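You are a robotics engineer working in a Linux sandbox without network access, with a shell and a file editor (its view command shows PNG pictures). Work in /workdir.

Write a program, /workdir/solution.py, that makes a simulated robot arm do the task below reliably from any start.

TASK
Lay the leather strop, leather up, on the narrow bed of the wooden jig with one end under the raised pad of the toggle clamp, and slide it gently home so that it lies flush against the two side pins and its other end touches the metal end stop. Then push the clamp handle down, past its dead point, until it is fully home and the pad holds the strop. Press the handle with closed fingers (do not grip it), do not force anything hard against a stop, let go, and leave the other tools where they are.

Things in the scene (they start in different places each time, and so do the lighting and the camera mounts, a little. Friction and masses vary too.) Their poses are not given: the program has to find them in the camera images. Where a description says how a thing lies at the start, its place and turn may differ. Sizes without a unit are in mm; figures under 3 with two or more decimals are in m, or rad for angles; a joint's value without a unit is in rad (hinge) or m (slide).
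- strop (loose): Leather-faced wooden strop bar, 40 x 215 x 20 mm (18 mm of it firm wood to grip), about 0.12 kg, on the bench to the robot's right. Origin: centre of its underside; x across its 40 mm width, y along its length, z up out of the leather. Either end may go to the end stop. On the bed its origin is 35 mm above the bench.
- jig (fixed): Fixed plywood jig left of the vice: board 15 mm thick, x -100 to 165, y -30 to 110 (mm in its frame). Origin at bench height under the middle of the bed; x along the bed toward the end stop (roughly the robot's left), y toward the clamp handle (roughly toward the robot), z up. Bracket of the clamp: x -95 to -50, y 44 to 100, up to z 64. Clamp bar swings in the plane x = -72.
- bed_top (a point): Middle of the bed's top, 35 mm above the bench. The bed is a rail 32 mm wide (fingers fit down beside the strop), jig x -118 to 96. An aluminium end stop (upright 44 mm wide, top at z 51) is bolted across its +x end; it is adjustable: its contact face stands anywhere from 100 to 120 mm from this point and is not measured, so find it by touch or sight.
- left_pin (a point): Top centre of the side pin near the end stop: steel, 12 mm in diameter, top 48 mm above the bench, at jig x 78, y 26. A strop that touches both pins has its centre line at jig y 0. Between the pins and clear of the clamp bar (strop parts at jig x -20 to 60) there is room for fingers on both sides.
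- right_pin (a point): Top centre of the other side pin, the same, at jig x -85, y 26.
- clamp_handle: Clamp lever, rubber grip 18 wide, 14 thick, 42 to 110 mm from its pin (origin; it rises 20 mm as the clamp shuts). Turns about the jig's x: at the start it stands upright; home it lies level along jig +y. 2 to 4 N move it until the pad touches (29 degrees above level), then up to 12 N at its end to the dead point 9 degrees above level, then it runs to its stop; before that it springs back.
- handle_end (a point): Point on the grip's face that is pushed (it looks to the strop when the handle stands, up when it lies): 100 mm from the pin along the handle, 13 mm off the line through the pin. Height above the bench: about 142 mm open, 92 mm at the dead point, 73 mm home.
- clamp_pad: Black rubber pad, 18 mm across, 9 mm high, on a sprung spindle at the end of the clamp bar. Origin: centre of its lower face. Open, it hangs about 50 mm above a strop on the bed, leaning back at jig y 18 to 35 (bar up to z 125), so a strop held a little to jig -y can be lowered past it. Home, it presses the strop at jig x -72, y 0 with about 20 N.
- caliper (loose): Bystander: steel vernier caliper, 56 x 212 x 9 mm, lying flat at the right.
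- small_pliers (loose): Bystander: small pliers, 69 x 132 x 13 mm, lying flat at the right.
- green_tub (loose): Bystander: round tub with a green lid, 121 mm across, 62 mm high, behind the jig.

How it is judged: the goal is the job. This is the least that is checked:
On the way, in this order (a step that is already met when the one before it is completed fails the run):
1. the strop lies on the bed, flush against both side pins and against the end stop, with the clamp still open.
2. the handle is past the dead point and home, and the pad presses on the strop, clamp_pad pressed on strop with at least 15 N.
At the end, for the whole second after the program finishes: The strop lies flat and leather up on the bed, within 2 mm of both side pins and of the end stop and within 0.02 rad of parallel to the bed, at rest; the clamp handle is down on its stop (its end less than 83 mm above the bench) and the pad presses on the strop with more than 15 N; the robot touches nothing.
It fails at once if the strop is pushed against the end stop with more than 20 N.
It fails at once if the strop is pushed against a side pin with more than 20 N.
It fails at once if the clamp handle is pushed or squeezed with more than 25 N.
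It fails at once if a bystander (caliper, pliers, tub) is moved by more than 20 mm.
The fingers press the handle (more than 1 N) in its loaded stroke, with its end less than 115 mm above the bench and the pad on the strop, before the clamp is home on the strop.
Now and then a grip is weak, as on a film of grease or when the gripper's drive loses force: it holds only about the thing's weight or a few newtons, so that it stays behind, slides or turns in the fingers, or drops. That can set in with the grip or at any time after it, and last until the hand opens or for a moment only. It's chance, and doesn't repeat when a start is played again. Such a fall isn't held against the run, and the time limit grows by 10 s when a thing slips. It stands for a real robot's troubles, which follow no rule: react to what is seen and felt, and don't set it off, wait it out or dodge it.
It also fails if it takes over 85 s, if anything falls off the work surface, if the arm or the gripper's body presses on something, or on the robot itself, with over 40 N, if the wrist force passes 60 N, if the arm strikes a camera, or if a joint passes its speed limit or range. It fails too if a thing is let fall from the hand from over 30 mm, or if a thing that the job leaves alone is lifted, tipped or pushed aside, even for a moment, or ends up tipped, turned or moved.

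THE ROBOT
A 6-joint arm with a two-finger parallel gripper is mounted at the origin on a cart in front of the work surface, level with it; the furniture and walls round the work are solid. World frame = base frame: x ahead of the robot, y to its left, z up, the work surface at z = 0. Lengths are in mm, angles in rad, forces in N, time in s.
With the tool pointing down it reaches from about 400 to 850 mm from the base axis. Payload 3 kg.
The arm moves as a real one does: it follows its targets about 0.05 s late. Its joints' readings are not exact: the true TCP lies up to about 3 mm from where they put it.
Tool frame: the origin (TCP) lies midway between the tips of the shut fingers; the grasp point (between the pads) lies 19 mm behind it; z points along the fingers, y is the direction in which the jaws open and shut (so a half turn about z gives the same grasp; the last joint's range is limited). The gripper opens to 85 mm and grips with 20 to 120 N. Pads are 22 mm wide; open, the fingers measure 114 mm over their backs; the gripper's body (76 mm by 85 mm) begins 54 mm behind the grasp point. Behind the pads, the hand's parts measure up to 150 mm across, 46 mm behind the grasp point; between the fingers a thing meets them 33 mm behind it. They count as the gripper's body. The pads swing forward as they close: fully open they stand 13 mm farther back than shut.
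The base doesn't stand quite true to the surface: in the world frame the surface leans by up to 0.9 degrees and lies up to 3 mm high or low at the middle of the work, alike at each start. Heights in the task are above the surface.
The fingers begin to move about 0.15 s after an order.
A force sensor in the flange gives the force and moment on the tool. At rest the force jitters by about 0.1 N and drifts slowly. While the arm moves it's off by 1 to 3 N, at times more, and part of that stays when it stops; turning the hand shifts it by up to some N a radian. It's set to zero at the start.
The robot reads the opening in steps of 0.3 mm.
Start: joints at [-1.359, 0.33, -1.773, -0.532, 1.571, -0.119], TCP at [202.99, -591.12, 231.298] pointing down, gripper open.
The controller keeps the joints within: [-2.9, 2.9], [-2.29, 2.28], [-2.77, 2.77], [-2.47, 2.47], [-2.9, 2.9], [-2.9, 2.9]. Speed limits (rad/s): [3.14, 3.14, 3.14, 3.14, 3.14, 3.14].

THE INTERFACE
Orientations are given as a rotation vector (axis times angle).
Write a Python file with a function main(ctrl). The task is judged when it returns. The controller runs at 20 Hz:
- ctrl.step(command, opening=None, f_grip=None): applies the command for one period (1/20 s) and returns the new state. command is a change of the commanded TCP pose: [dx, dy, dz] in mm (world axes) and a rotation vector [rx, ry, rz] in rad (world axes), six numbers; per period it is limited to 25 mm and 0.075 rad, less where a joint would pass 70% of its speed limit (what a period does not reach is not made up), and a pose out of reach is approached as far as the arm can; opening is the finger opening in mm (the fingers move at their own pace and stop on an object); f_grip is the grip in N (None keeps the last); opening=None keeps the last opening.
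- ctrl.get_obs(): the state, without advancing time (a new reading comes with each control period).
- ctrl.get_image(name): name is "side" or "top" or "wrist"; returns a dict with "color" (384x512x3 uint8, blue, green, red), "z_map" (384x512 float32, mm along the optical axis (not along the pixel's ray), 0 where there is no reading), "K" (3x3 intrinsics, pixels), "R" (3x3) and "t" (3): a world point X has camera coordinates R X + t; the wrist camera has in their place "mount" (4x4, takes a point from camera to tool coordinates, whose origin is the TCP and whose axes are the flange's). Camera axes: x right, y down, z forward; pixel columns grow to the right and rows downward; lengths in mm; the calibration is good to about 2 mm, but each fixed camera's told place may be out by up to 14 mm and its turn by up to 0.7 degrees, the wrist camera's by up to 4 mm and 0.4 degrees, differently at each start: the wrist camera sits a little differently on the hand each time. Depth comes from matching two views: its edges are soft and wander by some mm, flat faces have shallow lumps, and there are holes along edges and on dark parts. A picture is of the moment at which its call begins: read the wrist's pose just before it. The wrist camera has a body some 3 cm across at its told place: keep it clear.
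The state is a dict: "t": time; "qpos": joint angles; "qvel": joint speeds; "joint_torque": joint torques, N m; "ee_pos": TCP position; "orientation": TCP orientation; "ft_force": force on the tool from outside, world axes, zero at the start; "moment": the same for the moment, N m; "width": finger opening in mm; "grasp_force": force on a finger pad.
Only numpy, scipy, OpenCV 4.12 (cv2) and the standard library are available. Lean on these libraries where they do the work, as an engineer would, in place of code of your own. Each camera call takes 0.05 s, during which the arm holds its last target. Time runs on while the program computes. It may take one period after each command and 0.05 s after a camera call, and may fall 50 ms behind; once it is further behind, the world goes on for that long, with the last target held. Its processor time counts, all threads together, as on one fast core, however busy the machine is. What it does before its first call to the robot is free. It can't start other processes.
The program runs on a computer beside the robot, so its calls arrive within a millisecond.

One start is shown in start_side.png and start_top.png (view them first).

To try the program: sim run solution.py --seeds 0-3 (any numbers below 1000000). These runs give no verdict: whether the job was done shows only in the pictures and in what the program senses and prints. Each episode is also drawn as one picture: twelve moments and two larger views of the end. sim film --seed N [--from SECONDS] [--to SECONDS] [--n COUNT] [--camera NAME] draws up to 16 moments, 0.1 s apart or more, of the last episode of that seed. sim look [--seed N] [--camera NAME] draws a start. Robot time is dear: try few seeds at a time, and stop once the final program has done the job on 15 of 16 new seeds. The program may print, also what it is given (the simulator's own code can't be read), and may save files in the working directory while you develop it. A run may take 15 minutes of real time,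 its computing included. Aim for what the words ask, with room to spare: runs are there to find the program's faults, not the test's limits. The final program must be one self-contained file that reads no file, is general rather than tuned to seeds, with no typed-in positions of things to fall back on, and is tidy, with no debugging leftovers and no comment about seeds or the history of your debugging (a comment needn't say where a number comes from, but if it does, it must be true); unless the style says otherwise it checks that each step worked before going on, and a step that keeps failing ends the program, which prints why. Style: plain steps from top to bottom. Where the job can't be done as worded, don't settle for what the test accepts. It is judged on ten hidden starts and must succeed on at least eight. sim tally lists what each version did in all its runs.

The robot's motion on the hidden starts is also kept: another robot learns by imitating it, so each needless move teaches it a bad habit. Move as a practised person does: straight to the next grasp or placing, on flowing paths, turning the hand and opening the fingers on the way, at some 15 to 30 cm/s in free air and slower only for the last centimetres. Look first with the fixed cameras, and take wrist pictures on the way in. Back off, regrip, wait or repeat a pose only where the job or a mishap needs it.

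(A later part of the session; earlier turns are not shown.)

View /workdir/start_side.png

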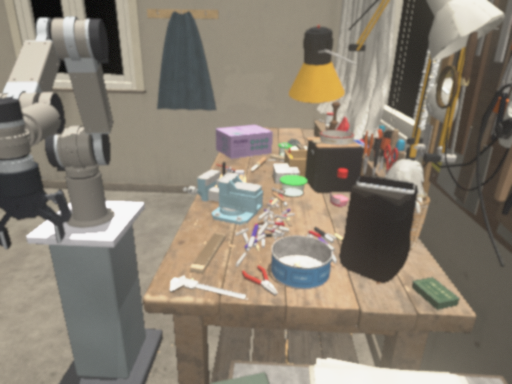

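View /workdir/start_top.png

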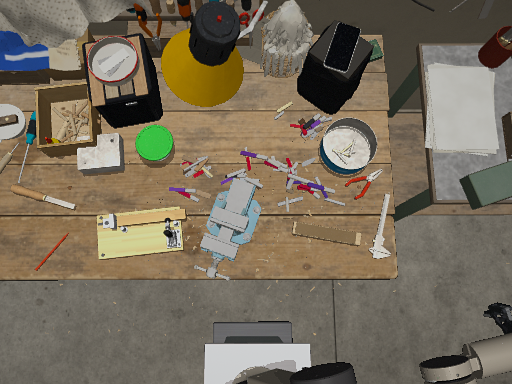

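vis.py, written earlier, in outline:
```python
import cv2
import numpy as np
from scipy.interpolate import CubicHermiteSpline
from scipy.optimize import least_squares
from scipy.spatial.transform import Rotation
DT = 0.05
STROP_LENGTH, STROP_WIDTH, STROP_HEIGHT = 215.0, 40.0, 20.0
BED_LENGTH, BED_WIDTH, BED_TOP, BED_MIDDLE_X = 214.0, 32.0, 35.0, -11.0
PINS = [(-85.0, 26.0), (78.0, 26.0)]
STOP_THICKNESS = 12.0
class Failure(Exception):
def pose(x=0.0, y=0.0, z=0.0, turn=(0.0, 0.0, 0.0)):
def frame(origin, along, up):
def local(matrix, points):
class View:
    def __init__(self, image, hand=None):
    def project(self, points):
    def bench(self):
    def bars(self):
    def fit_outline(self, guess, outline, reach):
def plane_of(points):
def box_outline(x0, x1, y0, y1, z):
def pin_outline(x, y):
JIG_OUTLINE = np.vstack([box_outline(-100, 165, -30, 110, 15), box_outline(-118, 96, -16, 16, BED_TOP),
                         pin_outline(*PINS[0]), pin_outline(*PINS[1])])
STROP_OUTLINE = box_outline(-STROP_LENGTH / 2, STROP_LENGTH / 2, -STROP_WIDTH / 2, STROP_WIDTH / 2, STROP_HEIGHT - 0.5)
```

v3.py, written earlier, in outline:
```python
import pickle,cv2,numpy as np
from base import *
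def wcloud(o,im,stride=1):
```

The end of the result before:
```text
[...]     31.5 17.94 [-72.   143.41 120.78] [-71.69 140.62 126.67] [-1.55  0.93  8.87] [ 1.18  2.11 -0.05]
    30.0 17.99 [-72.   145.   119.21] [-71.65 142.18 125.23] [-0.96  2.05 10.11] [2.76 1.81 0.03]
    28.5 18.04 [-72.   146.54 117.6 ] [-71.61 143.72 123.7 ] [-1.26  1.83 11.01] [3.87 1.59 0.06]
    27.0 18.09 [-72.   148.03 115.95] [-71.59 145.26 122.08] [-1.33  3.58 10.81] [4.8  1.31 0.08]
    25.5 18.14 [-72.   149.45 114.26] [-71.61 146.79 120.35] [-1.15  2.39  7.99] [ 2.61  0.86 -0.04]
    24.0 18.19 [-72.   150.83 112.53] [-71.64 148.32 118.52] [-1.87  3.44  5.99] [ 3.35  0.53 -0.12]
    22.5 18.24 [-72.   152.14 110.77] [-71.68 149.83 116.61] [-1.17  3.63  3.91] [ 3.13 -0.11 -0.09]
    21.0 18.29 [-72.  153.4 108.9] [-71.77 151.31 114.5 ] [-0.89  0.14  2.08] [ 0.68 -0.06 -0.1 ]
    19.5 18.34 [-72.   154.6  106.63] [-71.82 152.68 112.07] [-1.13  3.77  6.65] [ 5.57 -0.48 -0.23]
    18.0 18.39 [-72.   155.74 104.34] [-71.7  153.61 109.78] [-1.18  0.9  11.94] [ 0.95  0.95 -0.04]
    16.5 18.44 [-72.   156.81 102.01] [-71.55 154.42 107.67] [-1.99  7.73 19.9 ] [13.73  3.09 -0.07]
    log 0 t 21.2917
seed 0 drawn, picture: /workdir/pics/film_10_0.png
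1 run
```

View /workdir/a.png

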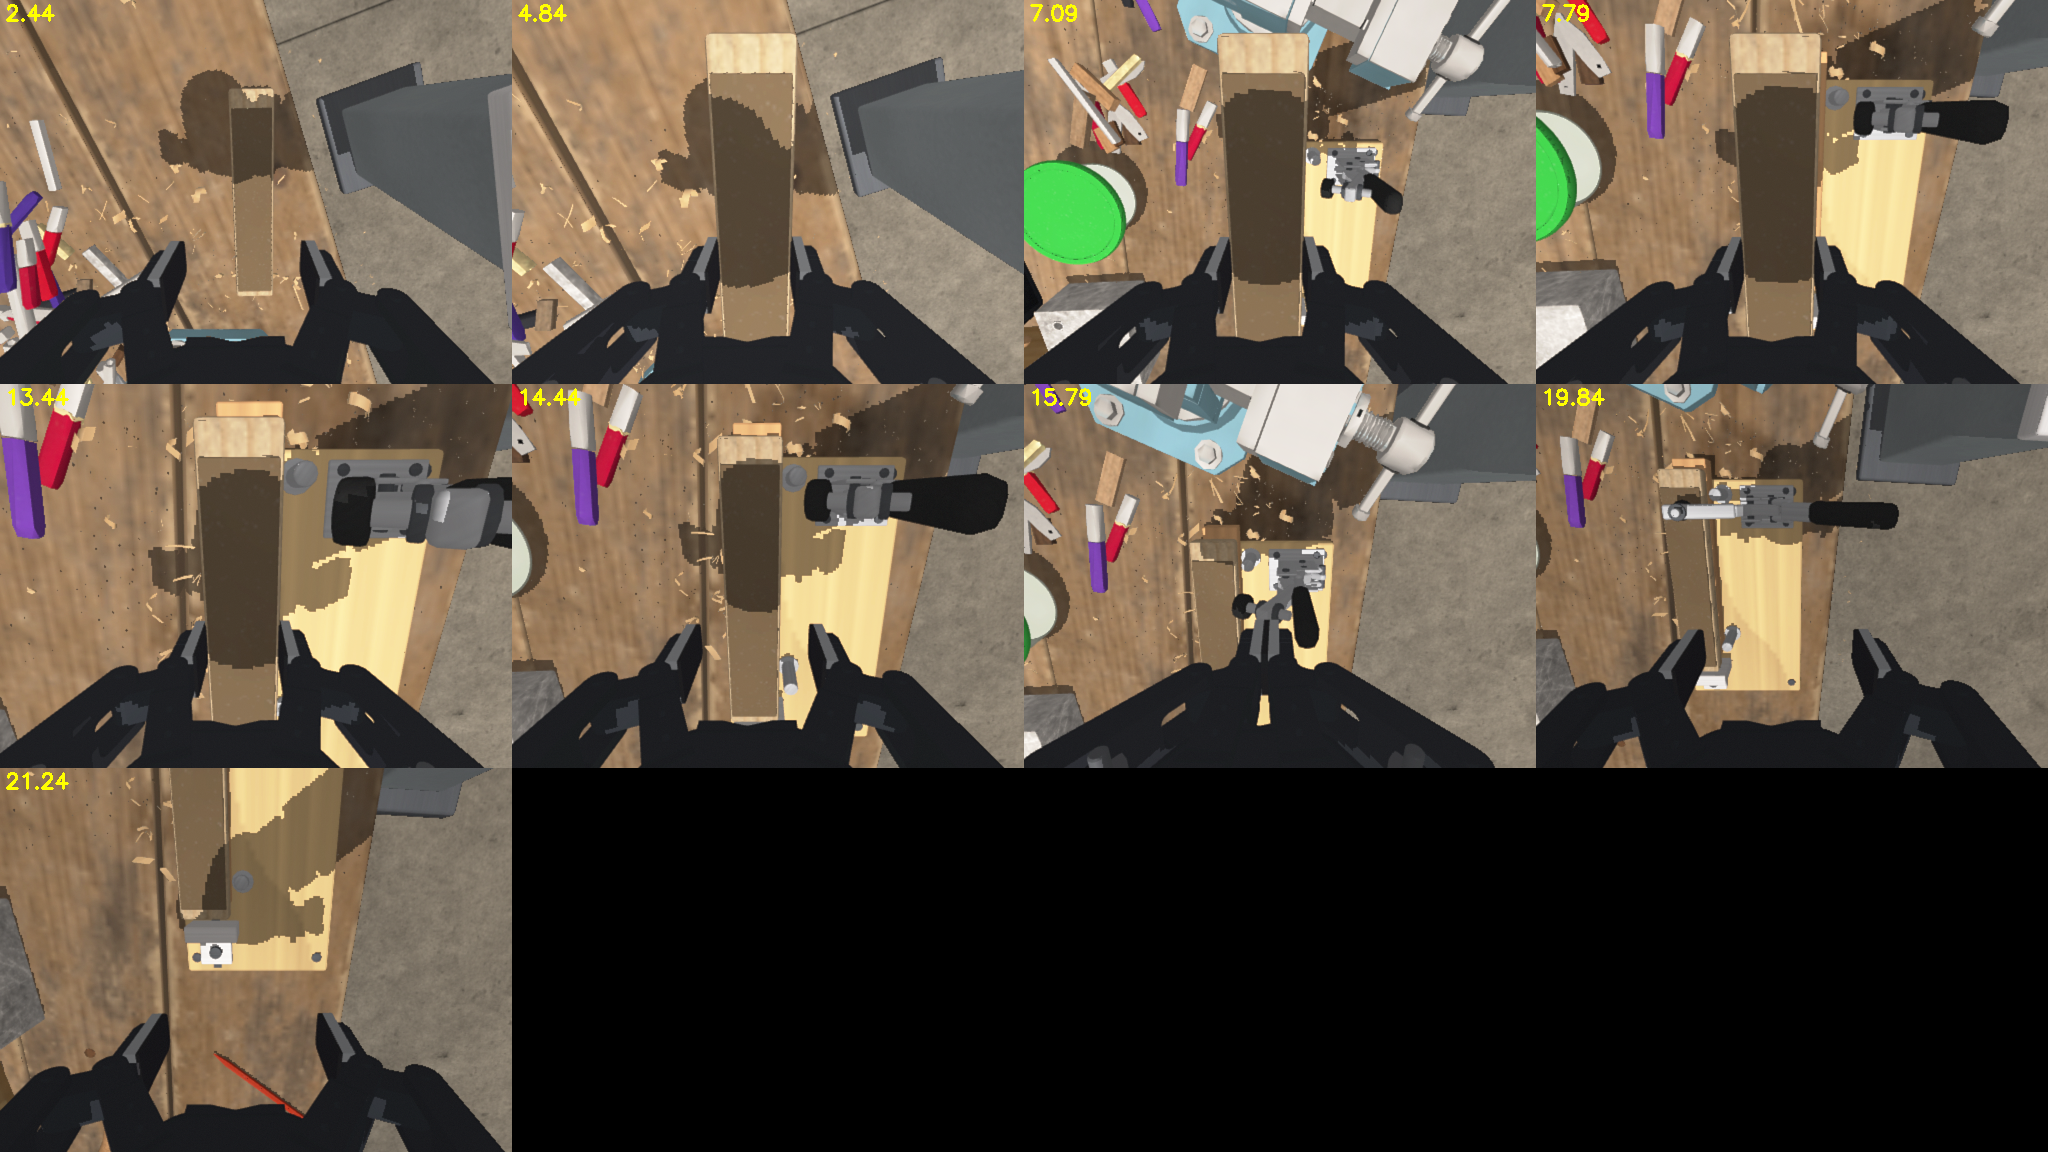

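```bash
cd /workdir; cat > t2.py <<'E'
from vis import *
import pickle,sys
from v3 import scat
np.set_printoptions(precision=2,suppress=True,linewidth=170)
D=pickle.load(open('data/r0.pkl','rb'))
J=pose(494.7,323,0,(0,0,np.radians(93)));out=[]
for n,o,im in D['shots'][3:]:
    v=View(im,pose(*o['ee_pos'],o['orientation']));j=v.fit_outline(onto(v.bench(),J),JIG_OUTLINE,6)
    print(o['t'],j is not None and (local(J,j[:3,3]),np.arctan2(j[1,0],j[0,0])),v.dbg)
    if j is None: continue
    Q=local(j,v.points);m=abs(Q[:,0]+72)<6
    if o['t']>14 and o['t']<20: out.append(scat(Q[m,1],Q[m,2],Q[m,0],(-30,220),(0,170),(-90,-50),3))
cv2.imwrite('b.png',np.hstack(out))
for c,op,o in D['log']:
    if 10.7<o['t']<11.7 or 12.7<o['t']<13.5 or 17.5<o['t']<18.9: print(round(o['t'],2),c[:3],(o['qpos']*1000),o['joint_torque'],o['ft_force'],o['width'],round(o['grasp_force'],1))
print([(round(o['t'],2),round(o['width'],1),round(o['grasp_force'],1)) for c,op,o in D['log'] if 3.4<o['t']<5])
P=np.array([o['ee_pos'] for c,op,o in D['log']]);T=np.array([o['t'] for c,op,o in D['log']])
print(np.round(np.linalg.norm(np.diff(P,axis=0),axis=1)/np.diff(T))[:175])
E
python3 t2.py; sim film --seed 0 --from 15.5 --to 19.5 --n 12 --camera wrist
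```

View /workdir/b.png

```text
7.0917 (array([ 0.03, -0.95,  0.34]), np.float64(1.6222869641593394)) (np.int64(66), array([35., 31.]), np.float64(0.32618578946827287))
7.7917 (array([ 1.09, -0.51,  0.05]), np.float64(1.619799483693779)) (np.int64(99), array([35., 64.]), np.float64(0.39562413066593627))
13.4417 (array([ 0.66, -0.28, -0.18]), np.float64(1.618041430476856)) (np.int64(76), array([44., 32.]), np.float64(0.29616451477910977))
14.4417 (array([ 1.01, -0.36, -0.02]), np.float64(1.6240960822358967)) (np.int64(99), array([52.75, 46.25]), np.float64(0.49234820167012716))
15.7917 (array([-0.1 ,  0.02,  0.47]), np.float64(1.6222158917771925)) (np.int64(82), array([45., 37.]), np.float64(0.2936216485450903))
19.8417 (array([-0.07,  0.56,  0.84]), np.float64(1.6198591941607137)) (np.int64(157), array([88., 69.]), np.float64(0.6466153804120789))
21.2417 (array([ 0.14, -0.74, -0.02]), np.float64(1.6309876629559785)) (np.int64(96), array([51., 45.]), np.float64(0.44918018211121225))
10.74 [0.  0.  0.1] [  448.93   694.35 -2021.28 -1140.93  1565.74  1966.3 ] [ 15.32 -41.02  -1.04  -4.07   0.39   1.31] [-1.47 -2.53  9.54] 38.376 61.8
10.79 [0.  0.  0.1] [  448.92   694.35 -2021.28 -1140.92  1565.74  1966.3 ] [ 15.33 -42.74  -1.06  -3.62   0.39   1.31] [-1.59 -2.44  9.44] 38.376 61.8
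10.84 [0.  0.  0.1] [  448.93   694.35 -2021.28 -1140.93  1565.74  1966.29] [ 15.32 -44.46  -1.08  -3.2    0.4    1.32] [-1.4  -2.34  9.56] 38.376 61.8
10.89 [-0.25 -0.01  0.  ] [  448.92   694.35 -2021.28 -1140.93  1565.74  1966.29] [ 16.04 -46.19  -3.26  -3.52   0.39   1.35] [-1.57 -2.48  9.88] 38.376 61.8
10.94 [-0.25 -0.01  0.  ] [  448.93   694.35 -2021.29 -1140.93  1565.74  1966.3 ] [ 16.74 -47.95  -6.09  -4.28   0.38   1.41] [-1.43 -2.48  9.61] 38.376 61.8
10.99 [-0.25 -0.01  0.  ] [  448.92   694.31 -2021.5  -1141.06  1565.75  1966.29] [ 17.32 -49.67  -6.98  -5.06   0.41   1.48] [ 4.03  1.03 12.88] 38.376 62.2
11.04 [-0.25 -0.01  0.  ] [  448.92   694.29 -2021.65 -1141.12  1565.76  1966.3 ] [ 17.87 -51.39  -9.04  -5.84   0.4    1.53] [ 5.12  1.42 16.69] 38.376 62.6
11.09 [-0.25 -0.01  0.  ] [  448.92   694.27 -2021.81 -1141.19  1565.77  1966.3 ] [ 18.4  -53.12 -10.95  -6.61   0.39   1.6 ] [ 6.13  2.11 20.78] 38.376 63.1
11.14 [-0.25 -0.01  0.  ] [  448.92   694.24 -2021.97 -1141.26  1565.77  1966.3 ] [ 18.95 -54.85 -12.88  -7.4    0.39   1.66] [ 6.63  2.36 25.  ] 38.376 63.6
11.19 [-0.25 -0.01  0.  ] [  448.92   694.25 -2022.4  -1141.98  1565.77  1967.13] [ 19.49 -56.57 -12.39  -6.18   0.39   1.33] [ 6.13  2.47 23.94] 38.376 63.5
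11.24 [-0.25 -0.01  0.  ] [  448.94   694.24 -2023.05 -1142.92  1565.75  1967.26] [ 16.67 -58.29 -13.35  -5.73   0.39   1.42] [ 7.26  2.33 25.53] 38.376 63.7
11.29 [-0.25 -0.01  0.  ] [  449.14   694.14 -2023.65 -1143.64  1565.61  1967.27] [ 18.74 -55.58 -13.66  -5.48   0.4    1.48] [ 7.87 -1.14 24.91] 38.376 63.6
11.34 [-0.25 -0.01  0.  ] [  449.38   693.63 -2024.58 -1143.8   1565.63  1967.27] [ 17.82 -54.69 -12.62  -6.24   0.41   1.55] [ 7.47  0.01 23.99] 38.376 63.5
11.39 [-0.25 -0.01  0.  ] [  449.59   693.26 -2025.43 -1144.2   1565.62  1967.28] [ 17.88 -54.98 -12.53  -6.23   0.4    1.6 ] [ 7.64 -0.18 24.41] 38.376 63.5
11.44 [-0.25 -0.01  0.  ] [  449.77   692.96 -2026.23 -1144.67  1565.63  1967.27] [ 17.88 -55.04 -12.53  -6.22   0.4    1.67] [ 7.86 -0.26 23.74] 38.376 63.5
11.49 [-0.25 -0.01  0.  ] [  449.95   692.66 -2027.02 -1145.16  1565.62  1968.19] [ 17.81 -54.98 -12.5   -6.24   0.4    1.31] [ 7.61 -0.01 23.88] 38.376 63.5
11.54 [-0.25 -0.01  0.  ] [  450.12   692.38 -2027.78 -1145.64  1565.63  1968.35] [ 17.83 -55.03 -12.55  -6.23   0.39   1.35] [ 8.18  0.16 23.96] 38.376 63.5
11.59 [0. 0. 0.] [  450.27   692.16 -2028.39 -1146.03  1565.63  1968.52] [ 17.66 -54.7  -12.12  -6.1    0.4    1.33] [ 8.13  0.39 24.47] 38.376 63.5
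11.64 [0. 0. 0.] [  450.29   692.12 -2028.49 -1146.09  1565.62  1968.53] [ 17.8  -54.88 -12.4   -6.18   0.4    1.34] [ 7.88  0.2  24.4 ] 38.376 63.5
11.69 [0. 0. 0.] [  450.29   692.12 -2028.49 -1146.09  1565.63  1968.53] [ 17.78 -54.88 -12.37  -6.18   0.4    1.35] [ 7.93  0.41 24.34] 38.376 63.5
12.74 [ 0.1   0.01 -0.  ] [  450.29   692.12 -2028.49 -1146.09  1565.63  1968.53] [ 13.27 -40.83   8.09  -0.06   0.39   0.83] [ 8.37  0.34 24.33] 38.376 63.5
12.79 [-0.01  0.25 -0.  ] [  450.29   692.12 -2028.49 -1146.09  1565.62  1968.53] [ 15.08 -39.8    9.49   0.32   0.4    0.89] [ 8.4   0.62 24.23] 38.376 63.5
12.84 [-0.01  0.25 -0.  ] [  450.29   692.12 -2028.49 -1146.09  1565.62  1968.53] [ 16.82 -38.74  11.01   0.78   0.4    1.04] [ 8.36  0.39 24.37] 38.376 63.5
12.89 [-0.01  0.25 -0.  ] [  450.29   692.12 -2028.49 -1146.09  1565.63  1968.53] [ 18.19 -37.72  12.49   1.24   0.4    1.19] [ 8.23  0.36 24.26] 38.376 63.5
12.94 [-0.01  0.25 -0.  ] [  450.29   692.12 -2028.49 -1146.09  1565.62  1968.53] [ 19.5  -36.72  13.96   1.68   0.4    1.34] [ 8.27  0.42 24.21] 38.376 63.5
12.99 [-0.01  0.25 -0.  ] [  450.29   692.12 -2028.5  -1146.09  1565.63  1968.54] [ 20.81 -35.72  15.43   2.12   0.4    1.5 ] [ 8.38  0.36 24.52] 38.376 63.5
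13.04 [-0.01  0.25 -0.  ] [  450.29   692.12 -2028.49 -1146.09  1565.62  1968.53] [ 22.11 -34.72  16.92   2.59   0.4    1.66] [ 8.29  0.51 24.42] 38.376 63.5
13.09 [-0.01  0.25 -0.  ] [  450.62   692.12 -2028.53 -1146.06  1565.42  1969.39] [ 20.4  -33.7   18.4    3.03   0.4    1.35] [ 5.82 -5.78 27.4 ] 38.376 63.8
13.14 [-0.01  0.25 -0.  ] [  450.94   692.12 -2028.53 -1146.06  1565.41  1969.87] [ 20.66 -32.69  19.88   3.48   0.4    1.4 ] [ 5.19 -6.92 28.06] 38.376 63.9
13.19 [-0.01  0.25 -0.  ] [  451.29   692.12 -2028.53 -1146.06  1565.41  1970.29] [ 20.64 -31.68  21.36   3.94   0.41   1.38] [ 5.05 -6.62 28.12] 38.376 63.9
13.24 [-0.01  0.25 -0.  ] [  451.66   692.11 -2028.53 -1146.05  1565.41  1970.7 ] [ 20.62 -30.68  22.84   4.38   0.39   1.36] [ 4.73 -7.09 27.81] 38.376 63.9
13.29 [0. 0. 0.] [  452.09   692.15 -2028.29 -1145.95  1565.5   1971.04] [ 18.78 -30.77  21.98   4.54   0.39   1.33] [ 2.92 -6.16 21.04] 38.376 63.2
13.34 [0. 0. 0.] [  452.3    692.15 -2028.29 -1145.96  1565.5   1971.13] [ 19.1  -30.98  21.93   4.55   0.4    1.33] [ 3.13 -5.63 20.76] 38.376 63.1
13.39 [0. 0. 0.] [  452.37   692.16 -2028.29 -1145.96  1565.5   1971.14] [ 19.18 -31.01  21.91   4.57   0.4    1.32] [ 3.55 -5.73 20.8 ] 38.376 63.1
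13.44 [0. 0. 0.] [  452.4    692.16 -2028.28 -1145.96  1565.5   1971.14] [ 19.21 -31.03  21.91   4.56   0.4    1.34] [ 3.   -5.47 20.55] 38.376 63.1
17.54 [-2.02 -0.11 -1.14] [  417.91   137.88 -2470.65 -1034.    1564.75  1934.92] [ 15.92 -42.36  -3.74 -11.74  -0.58   1.35] [1.73 0.15 7.94] -0.0 3.1
17.59 [-1.97 -0.11 -1.19] [  419.54   137.88 -2477.27 -1041.08  1564.74  1936.54] [ 15.86 -36.87  -3.93 -11.69  -0.57   1.34] [1.42 0.38 7.16] -0.0 3.0
17.64 [-1.93 -0.11 -1.24] [  421.14   137.88 -2483.87 -1048.39  1564.74  1938.13] [ 16.   -29.1   -3.74 -11.85  -0.57   1.34] [ 2.27 -0.39  6.94] -0.0 3.0
17.69 [-1.89 -0.11 -1.29] [  422.72   137.87 -2490.43 -1055.97  1564.74  1939.7 ] [ 15.84 -19.02  -3.66 -11.99  -0.56   1.33] [0.55 0.18 8.45] -0.0 3.0
17.74 [-1.84 -0.11 -1.34] [  424.27   137.88 -2496.95 -1063.83  1564.73  1941.24] [ 15.9   -6.6   -3.38 -12.21  -0.56   1.35] [-0.14 -0.41  7.86] -0.0 2.7
17.79 [-1.79 -0.1  -1.39] [  425.76   137.89 -2503.45 -1071.89  1564.71  1942.76] [ 16.1    8.21  -2.94 -12.61  -0.55   1.34] [ 1.56 -0.72  6.08] -0.0 2.2
17.84 [-1.74 -0.1  -1.44] [  427.23   138.48 -2509.83 -1080.32  1564.71  1944.24] [ 16.11  10.14  -2.89 -12.72  -0.54   1.33] [ 1.7  -0.38  5.16] -0.0 2.0
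17.89 [-1.7  -0.1  -1.48] [  428.7    140.59 -2516.06 -1089.23  1564.72  1945.7 ] [ 15.91  10.27  -3.08 -12.61  -0.54   1.33] [ 1.43 -0.38  6.59] -0.0 2.5
17.94 [-1.64 -0.1  -1.52] [  430.14   143.41 -2522.12 -1098.53  1564.72  1947.13] [ 15.79  10.61  -3.47 -12.44  -0.54   1.34] [ 1.34 -0.97  8.01] -0.0 2.7
17.99 [-1.59 -0.09 -1.57] [  431.56   146.76 -2528.07 -1108.12  1564.74  1948.53] [ 15.73  10.79  -3.76 -12.32  -0.54   1.34] [ 0.2  -0.42  9.26] 0.0 3.1
18.04 [-1.54 -0.09 -1.61] [  432.95   150.58 -2533.93 -1117.97  1564.76  1949.89] [ 15.53  11.21  -3.95 -12.29  -0.56   1.33] [ 0.43 -0.71 10.16] 0.0 3.4
18.09 [-1.49 -0.09 -1.65] [  434.3    154.84 -2539.73 -1128.02  1564.77  1951.21] [ 15.37  11.3   -3.9  -12.39  -0.55   1.34] [-1.31 -0.87  9.96] 0.0 3.2
18.14 [-1.43 -0.09 -1.69] [  435.61   159.56 -2545.46 -1138.25  1564.76  1952.49] [ 15.3   10.97  -3.67 -12.66  -0.53   1.33] [-0.14 -0.65  7.14] 0.0 2.7
18.19 [-1.37 -0.08 -1.72] [  436.87   164.73 -2551.13 -1148.66  1564.78  1953.73] [ 15.43  10.27  -3.39 -13.08  -0.52   1.33] [-1.15 -1.43  5.15] 0.0 2.1
18.24 [-1.32 -0.08 -1.76] [  438.09   170.33 -2556.71 -1159.29  1564.78  1954.93] [ 15.26   9.7   -2.9  -13.54  -0.54   1.33] [-1.39 -0.75  3.07] 0.0 1.3
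18.29 [-1.26 -0.08 -1.86] [  439.21   176.83 -2562.13 -1170.31  1564.77  1956.08] [ 15.35  10.55  -2.66 -14.15  -0.49   1.33] [ 2.07 -0.3   1.22] 0.0 0.4
18.34 [-1.2  -0.08 -2.26] [  440.28   185.08 -2567.39 -1182.76  1564.82  1957.18] [ 14.9   12.69  -3.43 -14.27  -0.44   1.33] [-1.52 -0.71  5.81] 0.0 2.1
18.39 [-1.14 -0.07 -2.29] [  441.39   194.77 -2572.31 -1197.76  1564.75  1958.21] [ 15.96  12.07  -6.09 -12.16  -0.4    1.33] [ 1.36 -0.57 11.09] -0.0 4.8
18.44 [-1.08 -0.07 -2.32] [  442.4    204.33 -2577.18 -1213.1   1564.82  1959.21] [ 14.86  14.9   -6.07 -11.34  -0.41   1.33] [-5.4  -1.7  19.07] 0.0 7.1
18.49 [-0.91 -0.06 -0.77] [  443.59   212.5  -2582.04 -1225.76  1564.79  1960.14] [15.24  5.16 -3.82 -9.9  -0.41  1.32] [-3.73 -1.64 14.25] 0.0 5.7
18.54 [-0.59 -0.04  1.99] [  444.22   214.53 -2584.81 -1229.27  1564.7   1960.91] [ 15.57 -48.84  -3.27  -3.34  -0.41   1.32] [3.4  0.01 4.22] -0.0 1.8
18.59 [-0.32 -0.02  4.24] [  444.08   208.61 -2585.14 -1224.25  1564.72  1961.42] [ 17.55 -70.15   6.     9.09  -0.4    1.32] [ 2.22 -0.91  0.16] -0.0 0.0
18.64 [-0.1  -0.01  5.97] [  444.12   189.32 -2585.15 -1199.78  1564.75  1961.69] [ 17.54 -68.15  26.52   6.84  -0.38   1.3 ] [ 1.13  0.51 -0.84] 0.0 0.0
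18.69 [0.08 0.01 7.19] [  444.13   161.33 -2583.14 -1163.82  1564.75  1961.76] [ 16.86 -66.35  34.58   5.77  -0.39   1.31] [ 0.22 -0.51 -2.17] 0.0 0.0
18.74 [0.22 0.01 7.9 ] [  444.14   128.33 -2575.44 -1121.88  1564.75  1961.76] [ 15.88 -62.17  33.18   5.99  -0.39   1.27] [ 0.64 -0.66 -0.23] 0.0 0.0
18.79 [0.31 0.02 8.09] [  444.14    93.5  -2564.89 -1076.72  1564.75  1961.76] [ 14.71 -57.92  33.2    5.64  -0.4    1.18] [ 1.22 -0.1  -0.12] 0.0 0.0
18.84 [0.35 0.02 7.77] [  444.14    59.57 -2553.04 -1031.21  1564.75  1961.76] [ 13.49 -53.62  33.52   4.86  -0.4    1.06] [ 0.62  0.29 -1.09] 0.0 0.0
18.89 [0.35 0.02 6.94] [  444.14    28.74 -2540.87  -988.47  1564.75  1961.76] [ 12.41 -49.19  33.58   3.95  -0.39   0.94] [ 2.11 -0.5   0.  ] 0.0 0.0
[(3.44, 64.0, 0.0), (3.49, 64.0, 0.0), (3.54, 64.0, 0.0), (3.59, 64.0, 0.0), (3.64, 64.0, 0.0), (3.69, 64.0, 0.0), (3.74, 64.0, 0.0), (3.79, 64.0, 0.0), (3.84, 58.0, 0.0), (3.89, 50.9, 0.0), (3.94, 43.4, 1.9), (3.99, 38.4, 59.4), (4.04, 38.4, 60.1), (4.09, 38.4, 60.1), (4.14, 38.4, 60.1), (4.19, 38.4, 60.1), (4.24, 38.4, 60.1), (4.29, 38.4, 60.1), (4.34, 38.4, 60.6), (4.39, 38.4, 60.6), (4.44, 38.4, 60.6), (4.49, 38.4, 60.6), (4.54, 38.4, 60.6), (4.59, 38.4, 60.6), (4.64, 38.4, 60.6), (4.69, 38.4, 60.6), (4.74, 38.4, 60.6), (4.79, 38.4, 60.6), (4.84, 38.4, 60.6), (4.94, 38.4, 60.6), (4.99, 38.4, 60.6)]
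[  0.  34.  72.  91. 117. 139. 157. 174. 192. 208. 224. 238. 251. 263. 274. 284. 290. 297. 304. 309. 313. 316. 318. 318. 317. 316. 313. 309. 304. 298. 288. 275. 266.
 261. 252. 240. 228. 215. 201. 187. 173. 159. 146. 136.  78. 109. 129. 136. 136. 136. 136. 135. 133. 131. 128. 124. 119. 113. 106.  99.  91.  83.  74.  63.  55.  45.
  31.  16.   6.   3.   3.   3.   2.   8.   2.   0.   0.   0.   0.   0.   4.  39.  68. 106. 124. 139. 157. 173. 185. 189. 191. 121. 175. 208. 218. 215. 212. 210. 210.
 209. 210. 211. 214. 218. 225. 233. 246. 252. 253. 254. 255. 255. 255. 255. 255. 254. 253. 251. 247. 245. 243. 239. 236. 232. 227. 222. 217. 212. 206. 204. 193. 186.
 179. 171. 162.  91. 126. 149. 167. 156. 148. 143. 157. 174. 176. 173. 167. 158.  89. 108. 137. 136. 128. 120. 114. 106.  98.  93.  87.  76.  63.  48.  33.  18.   7.
   5.   6.   6.   6.   6.   6.   6.   5.   5.   5.]
picture: /workdir/pics/part_0_0.png
```

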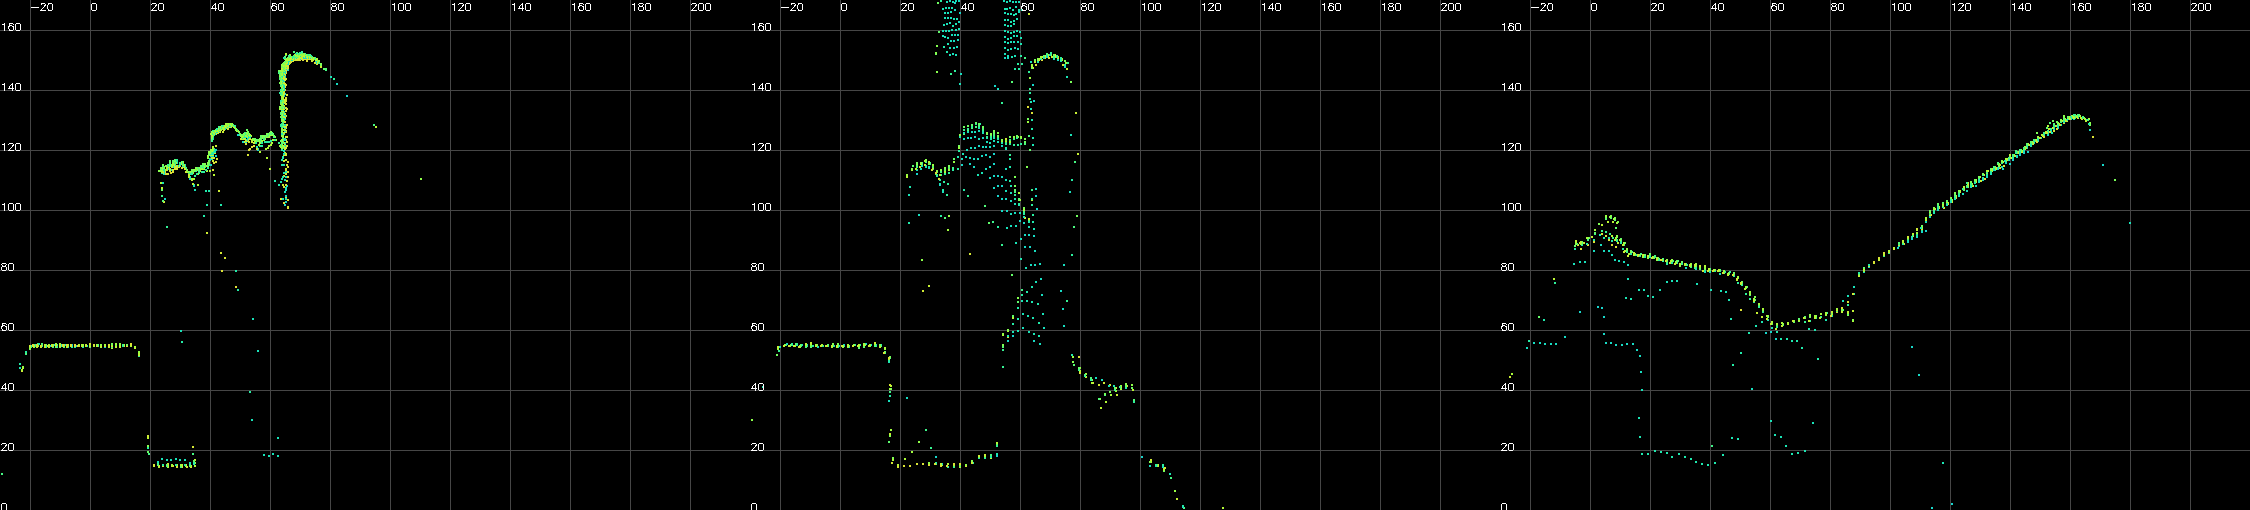

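```bash
cd /workdir; cat > t3.py <<'E'
from vis import *
import pickle,sys
from v3 import scat
np.set_printoptions(precision=2,suppress=True,linewidth=170)
D=pickle.load(open('data/r0.pkl','rb'));out=[]
for k in(2,7):
    n,o,im=D['shots'][k];P=View(im,np.eye(4)).points
    m=(abs(P[:,0])<25)&(P[:,2]<10);out.append(scat(P[m,1],-P[m,2],P[m,0],(-70,70),(-20,80),(-25,25),6))
for k in(2,3,4,5):
    n,o,im=D['shots'][k];P=View(im,np.eye(4)).points
    P=P[(P[:,0]>25)&(P[:,0]<135)&(abs(P[:,1])<28)&(P[:,2]>-70)&(P[:,2]<15)]
    f=plane_of(P);print(len(P),f[:3,3],f[:3,2],f[:3,0],np.percentile(P,[.5,50,99.5],axis=0).T.ravel())
    if k==3: out.append(scat(P[:,0],-P[:,2],P[:,1],(10,150),(-20,80),(-25,25),6))
cv2.imwrite('b.png',np.hstack(out))
E
python3 t3.py
```

View /workdir/b.png

```text
3903 [ 69.87   1.82 -14.84] [-0.03 -0.    1.  ] [-1.    0.01 -0.03] [ 26.02  71.58 106.67 -19.26   1.86  22.07 -16.38 -15.56  -2.09]
3927 [ 69.71   1.75 -14.74] [-0.03 -0.    1.  ] [-1.    0.   -0.03] [ 25.23  71.57 106.7  -19.68   1.69  22.29 -16.29 -15.5   -0.28]
3921 [ 69.78   1.79 -14.67] [-0.02 -0.01  1.  ] [-1.    0.   -0.02] [ 25.94  71.56 106.78 -19.63   1.82  22.43 -16.3  -15.47   1.46]
4244 [ 72.67   2.29 -13.48] [-0.11 -0.06  0.99] [0.99 0.02 0.11] [ 25.12  75.01 117.16 -19.01   2.26  26.66 -16.35 -15.53   8.46]
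```

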